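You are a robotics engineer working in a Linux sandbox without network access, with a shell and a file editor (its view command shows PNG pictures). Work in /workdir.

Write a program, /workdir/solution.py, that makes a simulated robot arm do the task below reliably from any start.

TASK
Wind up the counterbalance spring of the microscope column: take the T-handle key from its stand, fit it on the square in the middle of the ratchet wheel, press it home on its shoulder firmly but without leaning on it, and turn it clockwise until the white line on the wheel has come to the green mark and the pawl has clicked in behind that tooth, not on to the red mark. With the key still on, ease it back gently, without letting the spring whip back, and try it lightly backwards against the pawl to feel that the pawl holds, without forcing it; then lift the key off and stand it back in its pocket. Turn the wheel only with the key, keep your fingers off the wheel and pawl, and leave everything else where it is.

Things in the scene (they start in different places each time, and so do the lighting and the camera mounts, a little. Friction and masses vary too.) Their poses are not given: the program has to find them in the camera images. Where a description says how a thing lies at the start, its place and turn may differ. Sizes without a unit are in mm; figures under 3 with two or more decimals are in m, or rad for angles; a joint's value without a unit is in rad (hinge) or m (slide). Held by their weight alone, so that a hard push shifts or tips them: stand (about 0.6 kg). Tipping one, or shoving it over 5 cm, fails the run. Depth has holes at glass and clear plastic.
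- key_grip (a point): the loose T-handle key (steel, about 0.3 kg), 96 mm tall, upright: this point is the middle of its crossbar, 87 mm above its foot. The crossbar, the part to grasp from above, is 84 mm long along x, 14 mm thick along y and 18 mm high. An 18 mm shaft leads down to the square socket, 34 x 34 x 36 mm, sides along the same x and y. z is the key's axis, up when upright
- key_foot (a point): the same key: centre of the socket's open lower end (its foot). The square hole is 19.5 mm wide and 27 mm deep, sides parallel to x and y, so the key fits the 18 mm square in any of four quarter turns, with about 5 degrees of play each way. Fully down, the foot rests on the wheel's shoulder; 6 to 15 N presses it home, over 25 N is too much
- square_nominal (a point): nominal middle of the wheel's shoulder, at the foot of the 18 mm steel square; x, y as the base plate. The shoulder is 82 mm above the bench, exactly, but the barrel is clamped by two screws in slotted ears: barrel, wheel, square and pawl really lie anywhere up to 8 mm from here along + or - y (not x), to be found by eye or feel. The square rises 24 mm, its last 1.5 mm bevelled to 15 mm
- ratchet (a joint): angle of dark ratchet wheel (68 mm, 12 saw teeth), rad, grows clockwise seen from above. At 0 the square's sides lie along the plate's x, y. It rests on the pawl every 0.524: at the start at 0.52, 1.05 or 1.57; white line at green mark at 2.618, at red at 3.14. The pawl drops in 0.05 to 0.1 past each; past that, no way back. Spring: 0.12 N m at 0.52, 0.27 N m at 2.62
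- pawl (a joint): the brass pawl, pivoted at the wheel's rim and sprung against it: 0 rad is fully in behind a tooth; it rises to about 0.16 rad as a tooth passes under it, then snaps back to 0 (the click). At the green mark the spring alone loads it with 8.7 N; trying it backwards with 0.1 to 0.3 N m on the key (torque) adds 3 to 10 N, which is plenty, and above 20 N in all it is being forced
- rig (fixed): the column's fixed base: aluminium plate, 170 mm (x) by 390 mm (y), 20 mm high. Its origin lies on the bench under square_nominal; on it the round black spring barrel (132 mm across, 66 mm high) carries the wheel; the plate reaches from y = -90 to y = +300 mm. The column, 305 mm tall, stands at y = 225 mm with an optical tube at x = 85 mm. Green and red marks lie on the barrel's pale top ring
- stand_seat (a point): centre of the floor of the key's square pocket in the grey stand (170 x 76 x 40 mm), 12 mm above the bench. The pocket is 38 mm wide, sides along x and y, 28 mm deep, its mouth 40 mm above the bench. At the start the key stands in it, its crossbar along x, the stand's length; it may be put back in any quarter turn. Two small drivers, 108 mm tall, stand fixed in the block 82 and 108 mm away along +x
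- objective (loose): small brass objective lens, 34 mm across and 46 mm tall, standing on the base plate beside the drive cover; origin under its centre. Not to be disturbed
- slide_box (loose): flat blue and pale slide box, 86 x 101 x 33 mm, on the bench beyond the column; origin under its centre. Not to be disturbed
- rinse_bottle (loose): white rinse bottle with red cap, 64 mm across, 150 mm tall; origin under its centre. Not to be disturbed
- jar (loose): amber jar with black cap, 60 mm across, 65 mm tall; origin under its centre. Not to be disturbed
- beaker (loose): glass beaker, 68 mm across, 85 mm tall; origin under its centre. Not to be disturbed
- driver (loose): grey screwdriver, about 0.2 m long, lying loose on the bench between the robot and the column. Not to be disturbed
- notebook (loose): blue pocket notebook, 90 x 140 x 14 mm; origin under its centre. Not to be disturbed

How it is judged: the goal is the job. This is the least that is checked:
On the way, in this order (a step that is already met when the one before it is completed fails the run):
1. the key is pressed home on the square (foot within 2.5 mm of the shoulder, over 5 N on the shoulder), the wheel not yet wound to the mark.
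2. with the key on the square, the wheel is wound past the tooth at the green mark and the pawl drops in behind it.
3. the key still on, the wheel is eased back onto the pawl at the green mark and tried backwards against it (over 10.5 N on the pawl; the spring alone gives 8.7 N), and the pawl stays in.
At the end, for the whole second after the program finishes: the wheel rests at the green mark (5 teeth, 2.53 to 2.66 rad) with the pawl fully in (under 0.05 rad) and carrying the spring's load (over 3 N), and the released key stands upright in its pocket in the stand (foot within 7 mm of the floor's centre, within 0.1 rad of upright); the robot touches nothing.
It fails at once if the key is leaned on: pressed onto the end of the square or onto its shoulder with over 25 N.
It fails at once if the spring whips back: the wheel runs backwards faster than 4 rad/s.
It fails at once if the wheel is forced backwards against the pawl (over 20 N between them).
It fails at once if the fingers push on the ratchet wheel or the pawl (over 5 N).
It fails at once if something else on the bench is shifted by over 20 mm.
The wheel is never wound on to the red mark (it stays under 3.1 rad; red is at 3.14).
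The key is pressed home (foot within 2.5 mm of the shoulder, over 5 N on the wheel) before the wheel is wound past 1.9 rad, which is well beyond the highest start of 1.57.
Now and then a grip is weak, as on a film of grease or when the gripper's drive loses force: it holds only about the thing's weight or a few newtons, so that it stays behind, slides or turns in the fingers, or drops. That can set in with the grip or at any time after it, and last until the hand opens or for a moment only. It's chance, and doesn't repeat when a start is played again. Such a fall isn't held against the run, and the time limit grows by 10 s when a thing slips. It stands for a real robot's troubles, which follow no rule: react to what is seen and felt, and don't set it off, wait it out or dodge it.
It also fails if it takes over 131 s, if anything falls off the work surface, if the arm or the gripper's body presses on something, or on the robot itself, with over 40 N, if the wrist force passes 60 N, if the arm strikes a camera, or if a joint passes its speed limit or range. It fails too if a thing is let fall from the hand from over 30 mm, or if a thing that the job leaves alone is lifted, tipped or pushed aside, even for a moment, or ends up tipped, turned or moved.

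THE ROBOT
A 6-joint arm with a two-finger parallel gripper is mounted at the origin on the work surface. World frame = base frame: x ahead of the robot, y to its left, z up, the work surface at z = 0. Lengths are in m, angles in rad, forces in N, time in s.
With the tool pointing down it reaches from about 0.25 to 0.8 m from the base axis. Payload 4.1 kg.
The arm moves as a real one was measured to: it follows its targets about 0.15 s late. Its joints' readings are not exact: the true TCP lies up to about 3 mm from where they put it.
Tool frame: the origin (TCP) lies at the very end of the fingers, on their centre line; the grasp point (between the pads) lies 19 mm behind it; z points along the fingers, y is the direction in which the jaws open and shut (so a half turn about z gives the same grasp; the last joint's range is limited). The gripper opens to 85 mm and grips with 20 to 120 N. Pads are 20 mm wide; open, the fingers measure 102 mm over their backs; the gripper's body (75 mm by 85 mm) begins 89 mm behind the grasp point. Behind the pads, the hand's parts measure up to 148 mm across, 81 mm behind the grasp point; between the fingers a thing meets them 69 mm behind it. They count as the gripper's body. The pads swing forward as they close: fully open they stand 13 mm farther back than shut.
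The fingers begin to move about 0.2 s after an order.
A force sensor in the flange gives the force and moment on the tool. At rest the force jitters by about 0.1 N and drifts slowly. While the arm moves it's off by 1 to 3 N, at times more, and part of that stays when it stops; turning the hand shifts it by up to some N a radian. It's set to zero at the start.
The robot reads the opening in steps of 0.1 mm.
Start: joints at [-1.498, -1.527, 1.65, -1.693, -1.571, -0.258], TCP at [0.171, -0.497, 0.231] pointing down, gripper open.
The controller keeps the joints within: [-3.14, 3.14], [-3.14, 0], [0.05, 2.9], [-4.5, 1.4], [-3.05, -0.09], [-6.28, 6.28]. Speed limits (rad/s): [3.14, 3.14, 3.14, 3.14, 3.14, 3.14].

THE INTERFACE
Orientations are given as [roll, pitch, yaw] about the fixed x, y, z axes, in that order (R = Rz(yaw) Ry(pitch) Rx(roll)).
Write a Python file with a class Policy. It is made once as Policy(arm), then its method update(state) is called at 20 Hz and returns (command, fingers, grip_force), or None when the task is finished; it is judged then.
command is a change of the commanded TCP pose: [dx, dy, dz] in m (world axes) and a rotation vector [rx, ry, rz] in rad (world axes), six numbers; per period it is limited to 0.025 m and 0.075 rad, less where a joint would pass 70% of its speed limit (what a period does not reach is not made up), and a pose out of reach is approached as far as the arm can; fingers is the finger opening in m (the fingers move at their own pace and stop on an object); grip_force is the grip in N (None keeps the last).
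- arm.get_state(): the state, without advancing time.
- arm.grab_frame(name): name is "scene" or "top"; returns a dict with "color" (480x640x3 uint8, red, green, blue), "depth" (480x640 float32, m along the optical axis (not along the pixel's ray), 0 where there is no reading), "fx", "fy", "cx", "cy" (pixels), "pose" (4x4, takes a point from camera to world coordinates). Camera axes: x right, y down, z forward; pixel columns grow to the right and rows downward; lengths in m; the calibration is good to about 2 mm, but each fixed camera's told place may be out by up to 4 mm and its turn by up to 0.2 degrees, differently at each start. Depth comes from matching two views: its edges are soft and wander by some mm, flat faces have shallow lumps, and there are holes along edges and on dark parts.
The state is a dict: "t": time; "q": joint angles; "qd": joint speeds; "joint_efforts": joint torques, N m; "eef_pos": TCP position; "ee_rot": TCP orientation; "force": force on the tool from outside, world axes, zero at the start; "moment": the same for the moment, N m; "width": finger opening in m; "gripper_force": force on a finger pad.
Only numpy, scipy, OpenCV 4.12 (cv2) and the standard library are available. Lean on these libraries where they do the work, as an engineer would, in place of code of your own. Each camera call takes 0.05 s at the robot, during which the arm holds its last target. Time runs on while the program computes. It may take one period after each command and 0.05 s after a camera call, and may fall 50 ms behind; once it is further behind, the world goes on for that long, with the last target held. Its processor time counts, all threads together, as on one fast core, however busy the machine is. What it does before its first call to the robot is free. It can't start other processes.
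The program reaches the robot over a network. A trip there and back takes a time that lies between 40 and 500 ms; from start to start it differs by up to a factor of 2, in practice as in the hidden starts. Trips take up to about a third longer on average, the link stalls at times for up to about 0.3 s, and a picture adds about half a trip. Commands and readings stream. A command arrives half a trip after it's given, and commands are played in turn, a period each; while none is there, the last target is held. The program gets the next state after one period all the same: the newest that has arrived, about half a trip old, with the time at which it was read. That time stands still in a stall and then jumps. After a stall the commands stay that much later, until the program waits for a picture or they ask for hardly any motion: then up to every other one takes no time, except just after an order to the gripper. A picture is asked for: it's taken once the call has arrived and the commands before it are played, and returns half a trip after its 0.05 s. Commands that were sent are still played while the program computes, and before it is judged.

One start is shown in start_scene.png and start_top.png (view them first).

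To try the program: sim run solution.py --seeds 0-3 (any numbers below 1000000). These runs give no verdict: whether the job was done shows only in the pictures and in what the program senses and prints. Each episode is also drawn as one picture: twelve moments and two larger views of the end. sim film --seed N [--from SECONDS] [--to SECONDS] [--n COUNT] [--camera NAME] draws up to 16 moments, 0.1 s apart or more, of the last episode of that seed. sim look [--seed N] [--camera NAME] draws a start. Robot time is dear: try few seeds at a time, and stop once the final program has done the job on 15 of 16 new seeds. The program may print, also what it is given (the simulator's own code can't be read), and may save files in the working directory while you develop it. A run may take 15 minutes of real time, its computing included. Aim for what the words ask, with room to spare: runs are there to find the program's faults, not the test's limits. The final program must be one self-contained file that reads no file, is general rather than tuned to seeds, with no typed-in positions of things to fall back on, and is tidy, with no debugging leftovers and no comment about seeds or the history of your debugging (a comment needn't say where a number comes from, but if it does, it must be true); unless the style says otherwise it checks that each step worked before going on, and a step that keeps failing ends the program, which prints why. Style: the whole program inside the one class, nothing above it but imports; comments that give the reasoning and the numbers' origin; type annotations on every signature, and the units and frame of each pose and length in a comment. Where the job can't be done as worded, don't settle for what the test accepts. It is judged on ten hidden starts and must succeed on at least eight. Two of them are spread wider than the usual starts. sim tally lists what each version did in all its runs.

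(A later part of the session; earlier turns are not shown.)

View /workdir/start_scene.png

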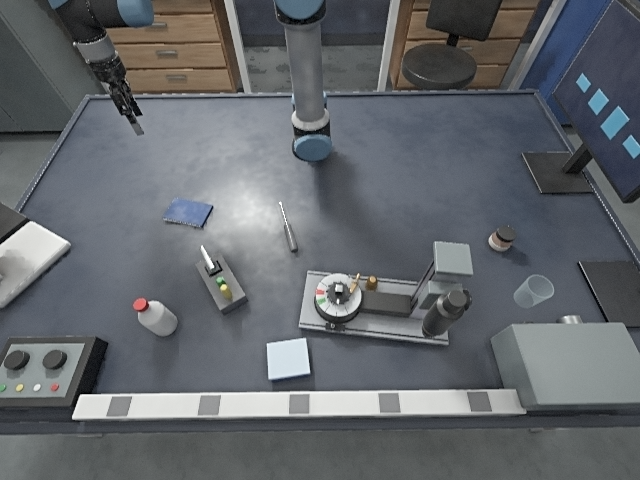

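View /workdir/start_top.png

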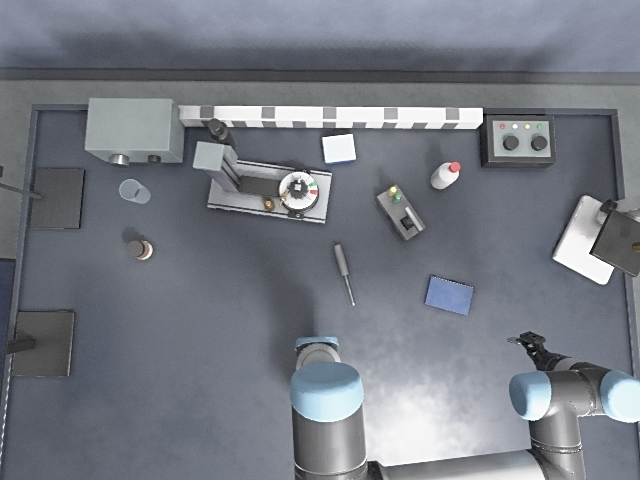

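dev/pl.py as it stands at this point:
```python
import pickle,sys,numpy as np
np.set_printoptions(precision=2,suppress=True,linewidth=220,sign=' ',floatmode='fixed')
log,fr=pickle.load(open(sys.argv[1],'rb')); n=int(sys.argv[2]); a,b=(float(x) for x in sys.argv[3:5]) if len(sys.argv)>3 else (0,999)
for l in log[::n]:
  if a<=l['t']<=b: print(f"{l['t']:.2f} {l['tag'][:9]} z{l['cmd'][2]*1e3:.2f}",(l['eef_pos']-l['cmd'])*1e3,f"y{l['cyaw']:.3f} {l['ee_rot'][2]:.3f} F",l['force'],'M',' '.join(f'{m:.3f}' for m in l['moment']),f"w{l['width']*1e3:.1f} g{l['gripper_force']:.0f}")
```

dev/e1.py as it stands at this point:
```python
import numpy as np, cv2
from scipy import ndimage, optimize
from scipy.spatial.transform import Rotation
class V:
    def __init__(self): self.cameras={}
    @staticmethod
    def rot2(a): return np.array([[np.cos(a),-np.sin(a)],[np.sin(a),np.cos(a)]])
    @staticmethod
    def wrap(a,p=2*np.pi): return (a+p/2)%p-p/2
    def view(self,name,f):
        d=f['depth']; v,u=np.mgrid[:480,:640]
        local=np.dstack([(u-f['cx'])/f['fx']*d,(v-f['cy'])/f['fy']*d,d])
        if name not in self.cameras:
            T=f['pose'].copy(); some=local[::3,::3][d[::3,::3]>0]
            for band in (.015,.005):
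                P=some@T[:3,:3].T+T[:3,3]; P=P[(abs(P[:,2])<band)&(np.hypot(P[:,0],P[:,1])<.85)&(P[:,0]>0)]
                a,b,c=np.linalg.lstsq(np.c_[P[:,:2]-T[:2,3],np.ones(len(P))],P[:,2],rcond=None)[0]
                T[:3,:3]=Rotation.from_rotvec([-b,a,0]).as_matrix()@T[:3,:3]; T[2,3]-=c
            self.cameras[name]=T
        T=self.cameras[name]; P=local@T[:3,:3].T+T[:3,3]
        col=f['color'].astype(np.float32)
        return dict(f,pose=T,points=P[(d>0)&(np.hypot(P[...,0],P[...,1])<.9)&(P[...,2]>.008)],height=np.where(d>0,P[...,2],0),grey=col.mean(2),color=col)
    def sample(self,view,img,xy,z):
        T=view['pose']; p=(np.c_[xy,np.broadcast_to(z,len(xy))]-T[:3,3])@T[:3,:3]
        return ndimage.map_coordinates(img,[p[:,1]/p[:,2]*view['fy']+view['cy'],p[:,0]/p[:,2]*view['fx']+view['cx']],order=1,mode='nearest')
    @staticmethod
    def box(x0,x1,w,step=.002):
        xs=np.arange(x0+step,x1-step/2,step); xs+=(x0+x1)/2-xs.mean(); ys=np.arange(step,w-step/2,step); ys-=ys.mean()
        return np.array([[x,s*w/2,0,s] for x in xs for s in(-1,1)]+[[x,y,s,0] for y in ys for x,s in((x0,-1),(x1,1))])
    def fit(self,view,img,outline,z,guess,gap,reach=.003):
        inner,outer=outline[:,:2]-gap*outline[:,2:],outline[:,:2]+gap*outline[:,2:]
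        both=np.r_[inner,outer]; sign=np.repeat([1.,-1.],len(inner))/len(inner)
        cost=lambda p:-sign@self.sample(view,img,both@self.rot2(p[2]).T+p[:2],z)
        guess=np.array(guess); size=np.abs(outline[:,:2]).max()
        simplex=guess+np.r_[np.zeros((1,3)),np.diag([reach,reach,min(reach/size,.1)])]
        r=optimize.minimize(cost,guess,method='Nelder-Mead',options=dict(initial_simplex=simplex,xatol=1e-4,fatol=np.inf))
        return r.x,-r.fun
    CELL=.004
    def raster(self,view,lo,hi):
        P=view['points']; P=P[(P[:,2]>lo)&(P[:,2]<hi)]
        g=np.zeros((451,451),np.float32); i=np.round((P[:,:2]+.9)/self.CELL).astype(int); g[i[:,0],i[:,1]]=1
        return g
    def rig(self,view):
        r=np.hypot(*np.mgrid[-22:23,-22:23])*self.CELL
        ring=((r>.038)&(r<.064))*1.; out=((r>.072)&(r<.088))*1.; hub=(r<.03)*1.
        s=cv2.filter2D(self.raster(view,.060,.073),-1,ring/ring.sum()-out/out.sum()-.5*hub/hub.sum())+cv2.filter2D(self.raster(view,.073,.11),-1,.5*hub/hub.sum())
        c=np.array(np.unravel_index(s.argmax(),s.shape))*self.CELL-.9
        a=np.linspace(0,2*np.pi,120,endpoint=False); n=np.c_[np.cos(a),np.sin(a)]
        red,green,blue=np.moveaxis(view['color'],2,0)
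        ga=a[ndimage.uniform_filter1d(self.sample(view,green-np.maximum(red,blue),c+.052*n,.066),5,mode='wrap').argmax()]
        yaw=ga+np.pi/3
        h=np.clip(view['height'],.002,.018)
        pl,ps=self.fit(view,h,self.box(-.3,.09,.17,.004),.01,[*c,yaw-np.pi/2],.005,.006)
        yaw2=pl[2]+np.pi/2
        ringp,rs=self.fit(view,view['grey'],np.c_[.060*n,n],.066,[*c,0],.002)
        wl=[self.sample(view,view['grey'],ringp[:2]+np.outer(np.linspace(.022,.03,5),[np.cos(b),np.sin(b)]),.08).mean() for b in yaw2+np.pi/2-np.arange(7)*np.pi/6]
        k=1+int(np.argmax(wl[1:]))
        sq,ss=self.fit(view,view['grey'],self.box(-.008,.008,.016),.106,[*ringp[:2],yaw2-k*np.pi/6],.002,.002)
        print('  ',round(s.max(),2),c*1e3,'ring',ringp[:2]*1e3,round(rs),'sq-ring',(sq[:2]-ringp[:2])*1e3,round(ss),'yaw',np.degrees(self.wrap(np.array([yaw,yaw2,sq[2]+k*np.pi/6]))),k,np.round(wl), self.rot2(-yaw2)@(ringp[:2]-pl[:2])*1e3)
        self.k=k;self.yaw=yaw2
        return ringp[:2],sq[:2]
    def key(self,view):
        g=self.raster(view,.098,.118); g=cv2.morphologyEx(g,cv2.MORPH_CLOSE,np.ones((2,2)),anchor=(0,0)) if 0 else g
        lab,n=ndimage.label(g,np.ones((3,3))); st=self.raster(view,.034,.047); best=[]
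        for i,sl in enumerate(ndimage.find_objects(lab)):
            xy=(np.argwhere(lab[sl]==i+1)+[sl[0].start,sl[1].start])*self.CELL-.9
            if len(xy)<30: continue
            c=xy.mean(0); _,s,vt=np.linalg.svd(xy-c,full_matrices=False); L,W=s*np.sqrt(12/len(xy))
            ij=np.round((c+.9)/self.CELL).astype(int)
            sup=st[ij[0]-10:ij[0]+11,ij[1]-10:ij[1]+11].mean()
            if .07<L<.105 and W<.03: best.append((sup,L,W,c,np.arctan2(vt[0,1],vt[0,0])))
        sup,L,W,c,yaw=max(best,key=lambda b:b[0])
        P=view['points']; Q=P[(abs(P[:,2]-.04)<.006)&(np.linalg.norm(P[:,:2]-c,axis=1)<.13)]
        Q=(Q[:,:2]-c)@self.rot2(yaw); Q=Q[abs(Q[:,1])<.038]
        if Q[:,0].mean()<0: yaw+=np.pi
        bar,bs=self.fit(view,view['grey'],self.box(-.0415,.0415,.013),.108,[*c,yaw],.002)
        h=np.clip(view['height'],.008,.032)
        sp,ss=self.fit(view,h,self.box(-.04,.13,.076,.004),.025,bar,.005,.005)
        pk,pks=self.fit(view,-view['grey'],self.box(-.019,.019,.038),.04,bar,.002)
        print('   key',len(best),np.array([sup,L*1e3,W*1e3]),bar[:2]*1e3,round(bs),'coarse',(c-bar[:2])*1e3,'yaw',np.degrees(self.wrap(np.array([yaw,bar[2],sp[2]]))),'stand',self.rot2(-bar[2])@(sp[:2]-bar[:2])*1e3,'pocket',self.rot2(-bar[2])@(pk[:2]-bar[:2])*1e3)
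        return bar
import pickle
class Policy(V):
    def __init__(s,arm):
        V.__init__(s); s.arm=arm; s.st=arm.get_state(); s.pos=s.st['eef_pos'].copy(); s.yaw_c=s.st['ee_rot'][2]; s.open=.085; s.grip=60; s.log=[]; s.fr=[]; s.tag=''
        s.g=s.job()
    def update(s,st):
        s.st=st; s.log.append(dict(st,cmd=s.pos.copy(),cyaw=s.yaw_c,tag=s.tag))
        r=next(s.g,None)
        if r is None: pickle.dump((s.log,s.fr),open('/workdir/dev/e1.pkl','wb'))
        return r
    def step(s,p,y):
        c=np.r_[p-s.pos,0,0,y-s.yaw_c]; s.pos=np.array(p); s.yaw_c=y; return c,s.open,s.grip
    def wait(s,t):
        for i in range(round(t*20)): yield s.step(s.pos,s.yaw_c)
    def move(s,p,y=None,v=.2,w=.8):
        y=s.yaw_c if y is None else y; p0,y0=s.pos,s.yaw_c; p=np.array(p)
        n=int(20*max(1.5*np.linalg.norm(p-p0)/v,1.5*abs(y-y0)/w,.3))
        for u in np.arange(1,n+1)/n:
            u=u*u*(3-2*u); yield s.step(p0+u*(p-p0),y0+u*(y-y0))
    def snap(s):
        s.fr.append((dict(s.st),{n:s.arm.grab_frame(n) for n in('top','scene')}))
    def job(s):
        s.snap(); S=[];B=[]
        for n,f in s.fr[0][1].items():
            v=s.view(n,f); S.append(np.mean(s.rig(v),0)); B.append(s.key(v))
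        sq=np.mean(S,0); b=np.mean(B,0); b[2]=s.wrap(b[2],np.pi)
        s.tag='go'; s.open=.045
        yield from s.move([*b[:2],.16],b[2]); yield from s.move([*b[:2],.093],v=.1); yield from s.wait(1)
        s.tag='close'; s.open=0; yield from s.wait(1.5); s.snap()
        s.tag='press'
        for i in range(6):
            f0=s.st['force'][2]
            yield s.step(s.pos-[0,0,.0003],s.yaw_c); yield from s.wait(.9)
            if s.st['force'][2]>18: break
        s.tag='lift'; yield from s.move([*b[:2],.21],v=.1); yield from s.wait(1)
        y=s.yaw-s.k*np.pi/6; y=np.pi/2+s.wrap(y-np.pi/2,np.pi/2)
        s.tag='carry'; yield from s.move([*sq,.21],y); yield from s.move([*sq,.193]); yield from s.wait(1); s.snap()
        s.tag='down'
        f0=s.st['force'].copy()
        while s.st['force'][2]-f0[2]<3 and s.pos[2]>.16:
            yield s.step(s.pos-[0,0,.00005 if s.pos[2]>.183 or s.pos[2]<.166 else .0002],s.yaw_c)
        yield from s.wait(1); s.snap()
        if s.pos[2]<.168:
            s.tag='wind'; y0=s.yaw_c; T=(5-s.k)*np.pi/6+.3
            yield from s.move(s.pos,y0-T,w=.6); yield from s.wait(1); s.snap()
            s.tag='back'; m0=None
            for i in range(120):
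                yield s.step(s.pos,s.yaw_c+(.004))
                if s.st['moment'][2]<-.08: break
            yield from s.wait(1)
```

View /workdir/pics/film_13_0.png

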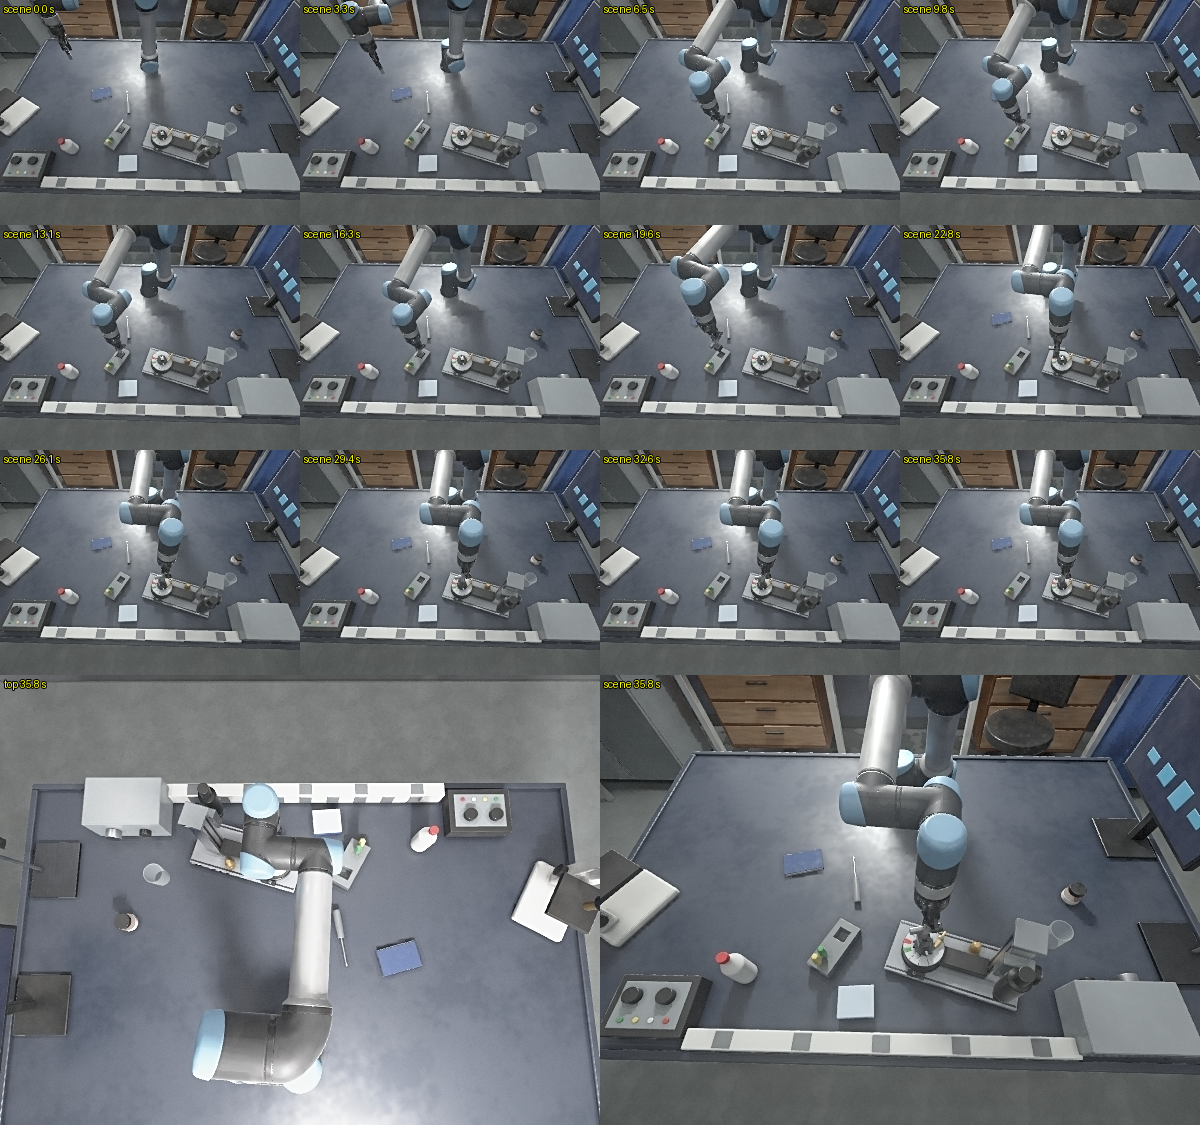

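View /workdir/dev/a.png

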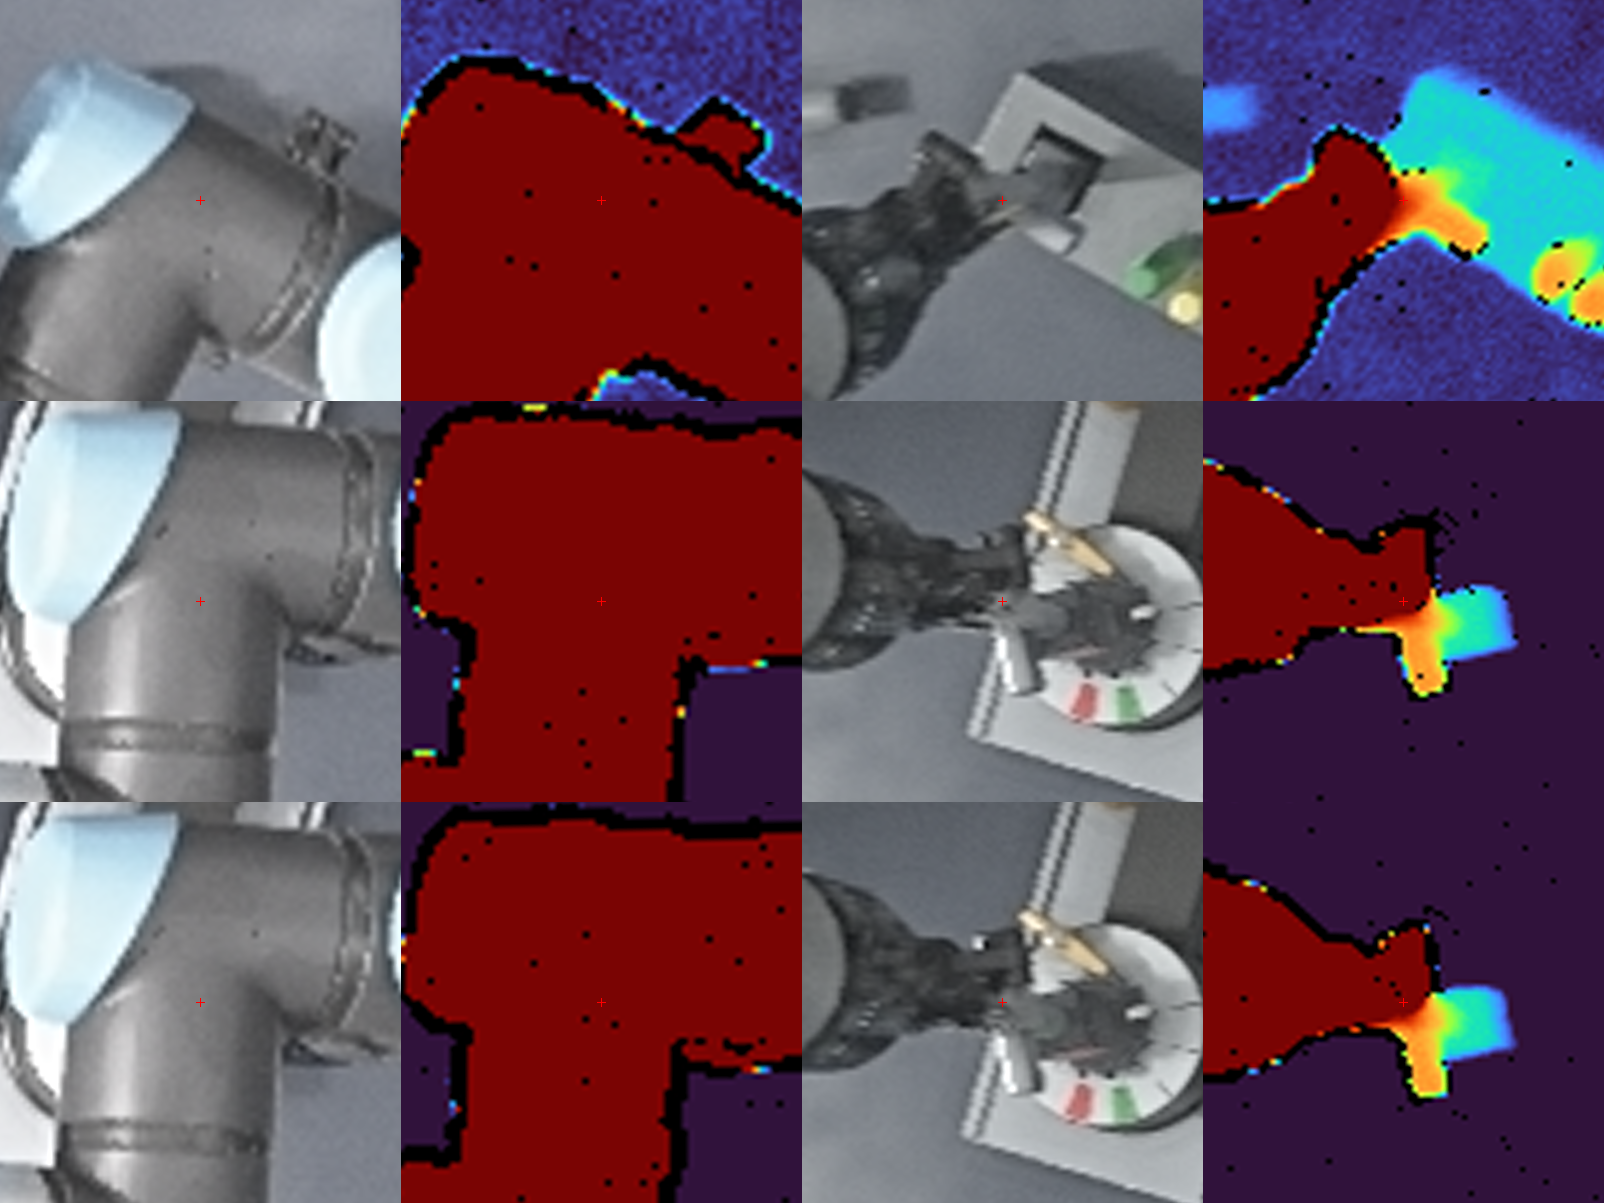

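```bash
cd /workdir; python3 - <<'E'
s=open('dev/e1.py').read()
s=s[:s.index('    def job(s)')].replace('e1.pkl','e2.pkl')+'''
    def mean(s,n=6):
        W=[]
        for i in range(n):
            yield s.step(s.pos,s.yaw_c); W.append(np.r_[s.st['force'],s.st['moment'],s.st['eef_pos']])
        return np.mean(W,0)
    def down(s,zmin,lead=.001,thr=3):
        f0=(yield from s.mean())[2]
        while s.pos[2]>zmin:
            if s.st['force'][2]-f0>thr: return True
            yield s.step(np.r_[s.pos[:2],min(s.pos[2],max(s.pos[2]-.0002,s.st['eef_pos'][2]+.0002-lead))],s.yaw_c)
        return False
    def job(s):
        np.set_printoptions(precision=2,suppress=True,linewidth=200)
        s.snap(); S=[];B=[]
        for n,f in s.fr[0][1].items():
            v=s.view(n,f); S.append(np.mean(s.rig(v),0)); B.append(s.key(v))
        sq=np.mean(S,0); b=np.mean(B,0); b[2]=s.wrap(b[2],np.pi)
        s.tag='go'; s.open=.045; s.grip=100
        yield from s.move([*b[:2],.16],b[2],v=.3); yield from s.move([*b[:2],.093],v=.1); yield from s.wait(.3)
        s.tag='close'; s.open=0; yield from s.wait(1.2)
        s.tag='lift'; yield from s.move([*b[:2],.21],v=.15)
        y=s.yaw-s.k*np.pi/6; y=b[2]+s.wrap(y-b[2],np.pi/2); R=s.rot2(y)
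        s.tag='carry'; yield from s.move([*sq,.21],y); yield from s.wait(.3); s.snap()
        T=[]
        for d in ([1,0],[-1,0],[0,1],[0,-1]):
            d=R@d; s.tag='side'
            yield from s.move([*(sq+.034*d),.195]); yield from s.move([*(sq+.034*d),.177]); yield from s.wait(.6)
            w0=yield from s.mean(); s.tag='probe'
            while np.linalg.norm(s.st['moment'][:2]-w0[3:5])<.2 and (s.pos[:2]-sq)@d>.018:
                yield s.step(s.pos-np.r_[d*.00015,0],s.yaw_c)
            t=(s.st['eef_pos'][:2]-sq)@d; T.append(t)
            yield from s.wait(.6); w=yield from s.mean()
            print('side',d,t*1e3,(s.pos[:2]-sq)@d*1e3,(w[6:8]-sq)@d*1e3,w[:6]-w0[:6])
            yield from s.move([*(sq+.03*d),.177]);yield from s.move([*(sq+.03*d),.195])
        c=sq+R@[(T[0]-T[1])/2,(T[2]-T[3])/2]; print('centre',(c-sq)*1e3)
        zc=None
        for d in ([4,0],[-4,0],[0,4],[0,-4],[4,4],[-3,3]):
            s.tag='peck'; p=c+R@d*1e-3
            yield from s.move([*p,.191 if zc is None else zc+.0015]); yield from s.wait(.6)
            w0=yield from s.mean()
            hit=yield from s.down(.183)
            zc=s.st['eef_pos'][2]
            yield from s.wait(.6); w=yield from s.mean(); D=w-w0
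            print('peck',d,hit,zc*1e3,s.pos[2]*1e3,w[8]*1e3,D[:6],[R.T@[-D[4]-L*D[0],D[3]-L*D[1]]/D[2]*1e3 for L in (.25,.3)])
            yield from s.move([*p,.189])
        s.tag='down'; yield from s.move([*c,.189]); yield from s.wait(.6)
        hit=yield from s.down(.158); yield from s.wait(1)
        if s.pos[2]<.168:
            yield from s.move(s.pos+[0,0,.001])
            s.tag='wind'; y0=s.yaw_c; T=(5-s.k)*np.pi/6+.3
            yield from s.move(s.pos,y0-T,w=.5); yield from s.wait(1); s.snap()
            s.tag='back'; m0=s.st['moment'][2]
            for i in range(160):
                yield s.step(s.pos,s.yaw_c+(.004))
                if abs(s.st['moment'][2]-m0)>.4: break
            yield from s.wait(1)
'''
open('dev/e2.py','w').write(s)
E
sim run dev/e2.py --seeds 11-11; python3 dev/pl.py dev/e2.pkl 3 | grep -E "wind|back|down" | awk '!/down/ || NR%3==0'
```

```text
seed 11: stopped at 141.01 s: out of time (141.01 s, 0.14 s of it while the program computed)
  peaks (forces smoothed over 0.04 s; joint_speed as a share of its limit): {'wrist_N': 34.12, 'joint_speed': 0.15}
  printed:
       1.2 [448.  56.] ring [446.5   53.68] 99 sq-ring [-0.45  0.17] 108 yaw [-18.   -16.12 -18.54] 2 [131. 112. 223.  79. 105. 108. 112.] [-0.58  2.67]
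       key 1 [ 0.48 79.39 15.13] [ 445.8  -391.42] 70 coarse [ 3.96 -0.52] yaw [0.62 3.24 3.13] stand [-4.51 -4.74] pocket [1.71 1.09]
       1.2 [448.  52.] ring [446.78  52.13] 72 sq-ring [1.94 0.63] 90 yaw [-18.   -16.04 -13.23] 2 [120. 128. 183.  66.  86.  92. 103.] [1.09 2.36]
       key 1 [ 0.54 73.7  14.49] [ 447.04 -391.71] 90 coarse [5.73 0.55] yaw [ 4.07  3.47 -0.08] stand [-6.51  2.14] pocket [ 0.39 -0.68]
    side [0.97 0.24] 24.963380747155018 23.199999999999818 23.570014181403515 [ 5.1   0.75 -2.04  0.41 -1.69  0.01]
    side [-0.97 -0.24] 26.839774639293243 24.99999999999985 25.64644292105848 [-5.56 -0.75  2.39 -0.38  1.84  0.05]
    side [-0.24  0.97] 26.642656260063735 24.84999999999952 25.546398812033377 [-2.11  5.07  2.39  1.77  0.6   0.04]
    side [ 0.24 -0.97] 25.27546680586202 23.19999999999968 23.862838342370782 [ 0.87 -5.38  0.23 -1.91 -0.35  0.03]
    centre [-1.08  0.44]
    peck [4, 0] True 190.69190635597693 190.04604187772844 190.55829175712938 [-1.07  0.54  9.43  0.16  0.43  0.  ] [array([-15.76,   7.17]), array([-10.92,   3.04])]
    peck [-4, 0] True 190.95092103850305 190.17179308520835 190.70911188608332 [-3.2  -0.04 12.76  0.12  1.06  0.01] [array([-17.11,  14.82]), array([-4.89, 11.95])]
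    peck [0, 4] True 190.8960429356719 190.15524627087285 190.66977140804596 [-2.17  1.51 12.53  0.33  0.82 -0.01] [array([-22.09,   1.62]), array([-15.13,  -6.31])]
    peck [0, -4] True 190.81600598774523 190.22537869660619 190.62556138730815 [-1.8  -0.75  9.57 -0.03  0.59  0.02] [array([-10.81,  19.33]), array([-0.75, 20.86])]
    peck [4, 4] True 190.88494865907475 190.12306427556288 190.65965110810993 [-1.93  1.43 11.94  0.35  0.74 -0.01] [array([-20.74,   4.67]), array([-14.32,  -3.09])]
    peck [-3, 3] True 190.88544791300737 190.17669728109803 190.69631250648558 [-2.91  0.75 12.41  0.28  0.98 -0.  ] [array([-17.99,  12.36]), array([-7.34,  6.61])]
seed 11 drawn, picture: /workdir/pics/film_14_11.png
1 run
Traceback (most recent call last):
  File "/workdir/dev/pl.py", line 3, in <module>
    log,fr=pickle.load(open(sys.argv[1],'rb')); n=int(sys.argv[2]); a,b=(float(x) for x in sys.argv[3:5]) if len(sys.argv)>3 else (0,999)
                       ~~~~^^^^^^^^^^^^^^^^^^
FileNotFoundError: [Errno 2] No such file or directory: 'dev/e2.pkl'
```

View /workdir/pics/film_14_11.png

```bash
cd /workdir; sim tally; sim film --seed 11 --from 5 --to 13 --n 16
```

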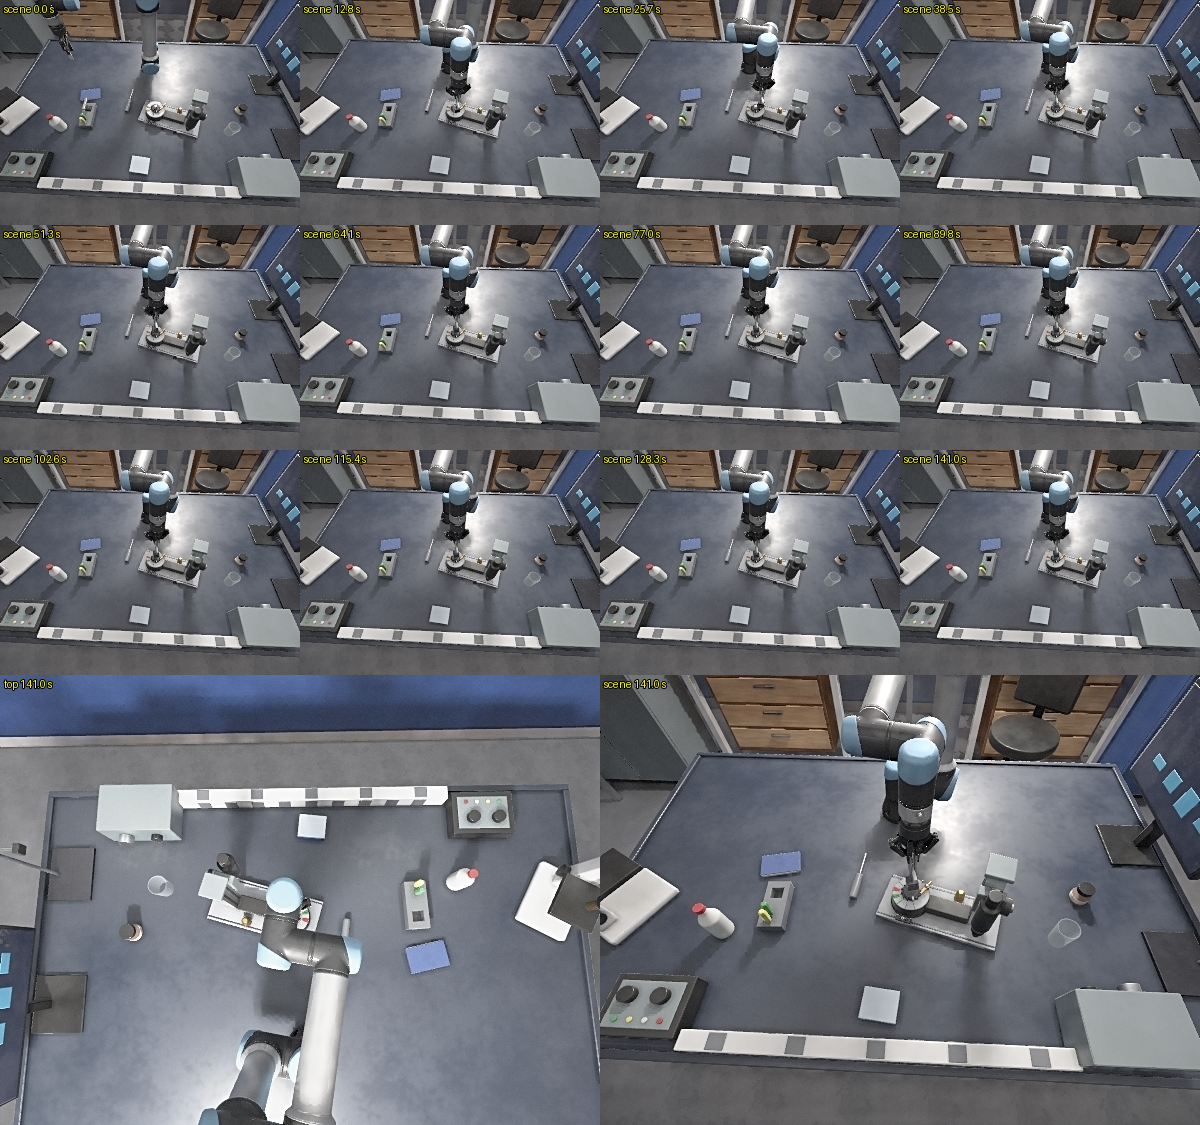

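```text
version 1, dev/cap.py: 1 runs, on seeds 0; peak wrist force 0 N, highest fall 0 mm, largest shift of a thing to be left alone 0 mm
version 2, dev/cap.py: 11 runs, on seeds 1-11; peak wrist force 0 N, highest fall 0 mm, largest shift of a thing to be left alone 0 mm
version 3, dev/e1.py: 1 runs, on seeds 0; peak wrist force 22 N, highest fall 0 mm, largest shift of a thing to be left alone 0 mm
version 4, dev/e2.py: 1 runs, on seeds 11; peak wrist force 34 N, highest fall 0 mm, largest shift of a thing to be left alone 0 mm
The program as it stands hasn't run.
picture: /workdir/pics/part_0_11.png
```

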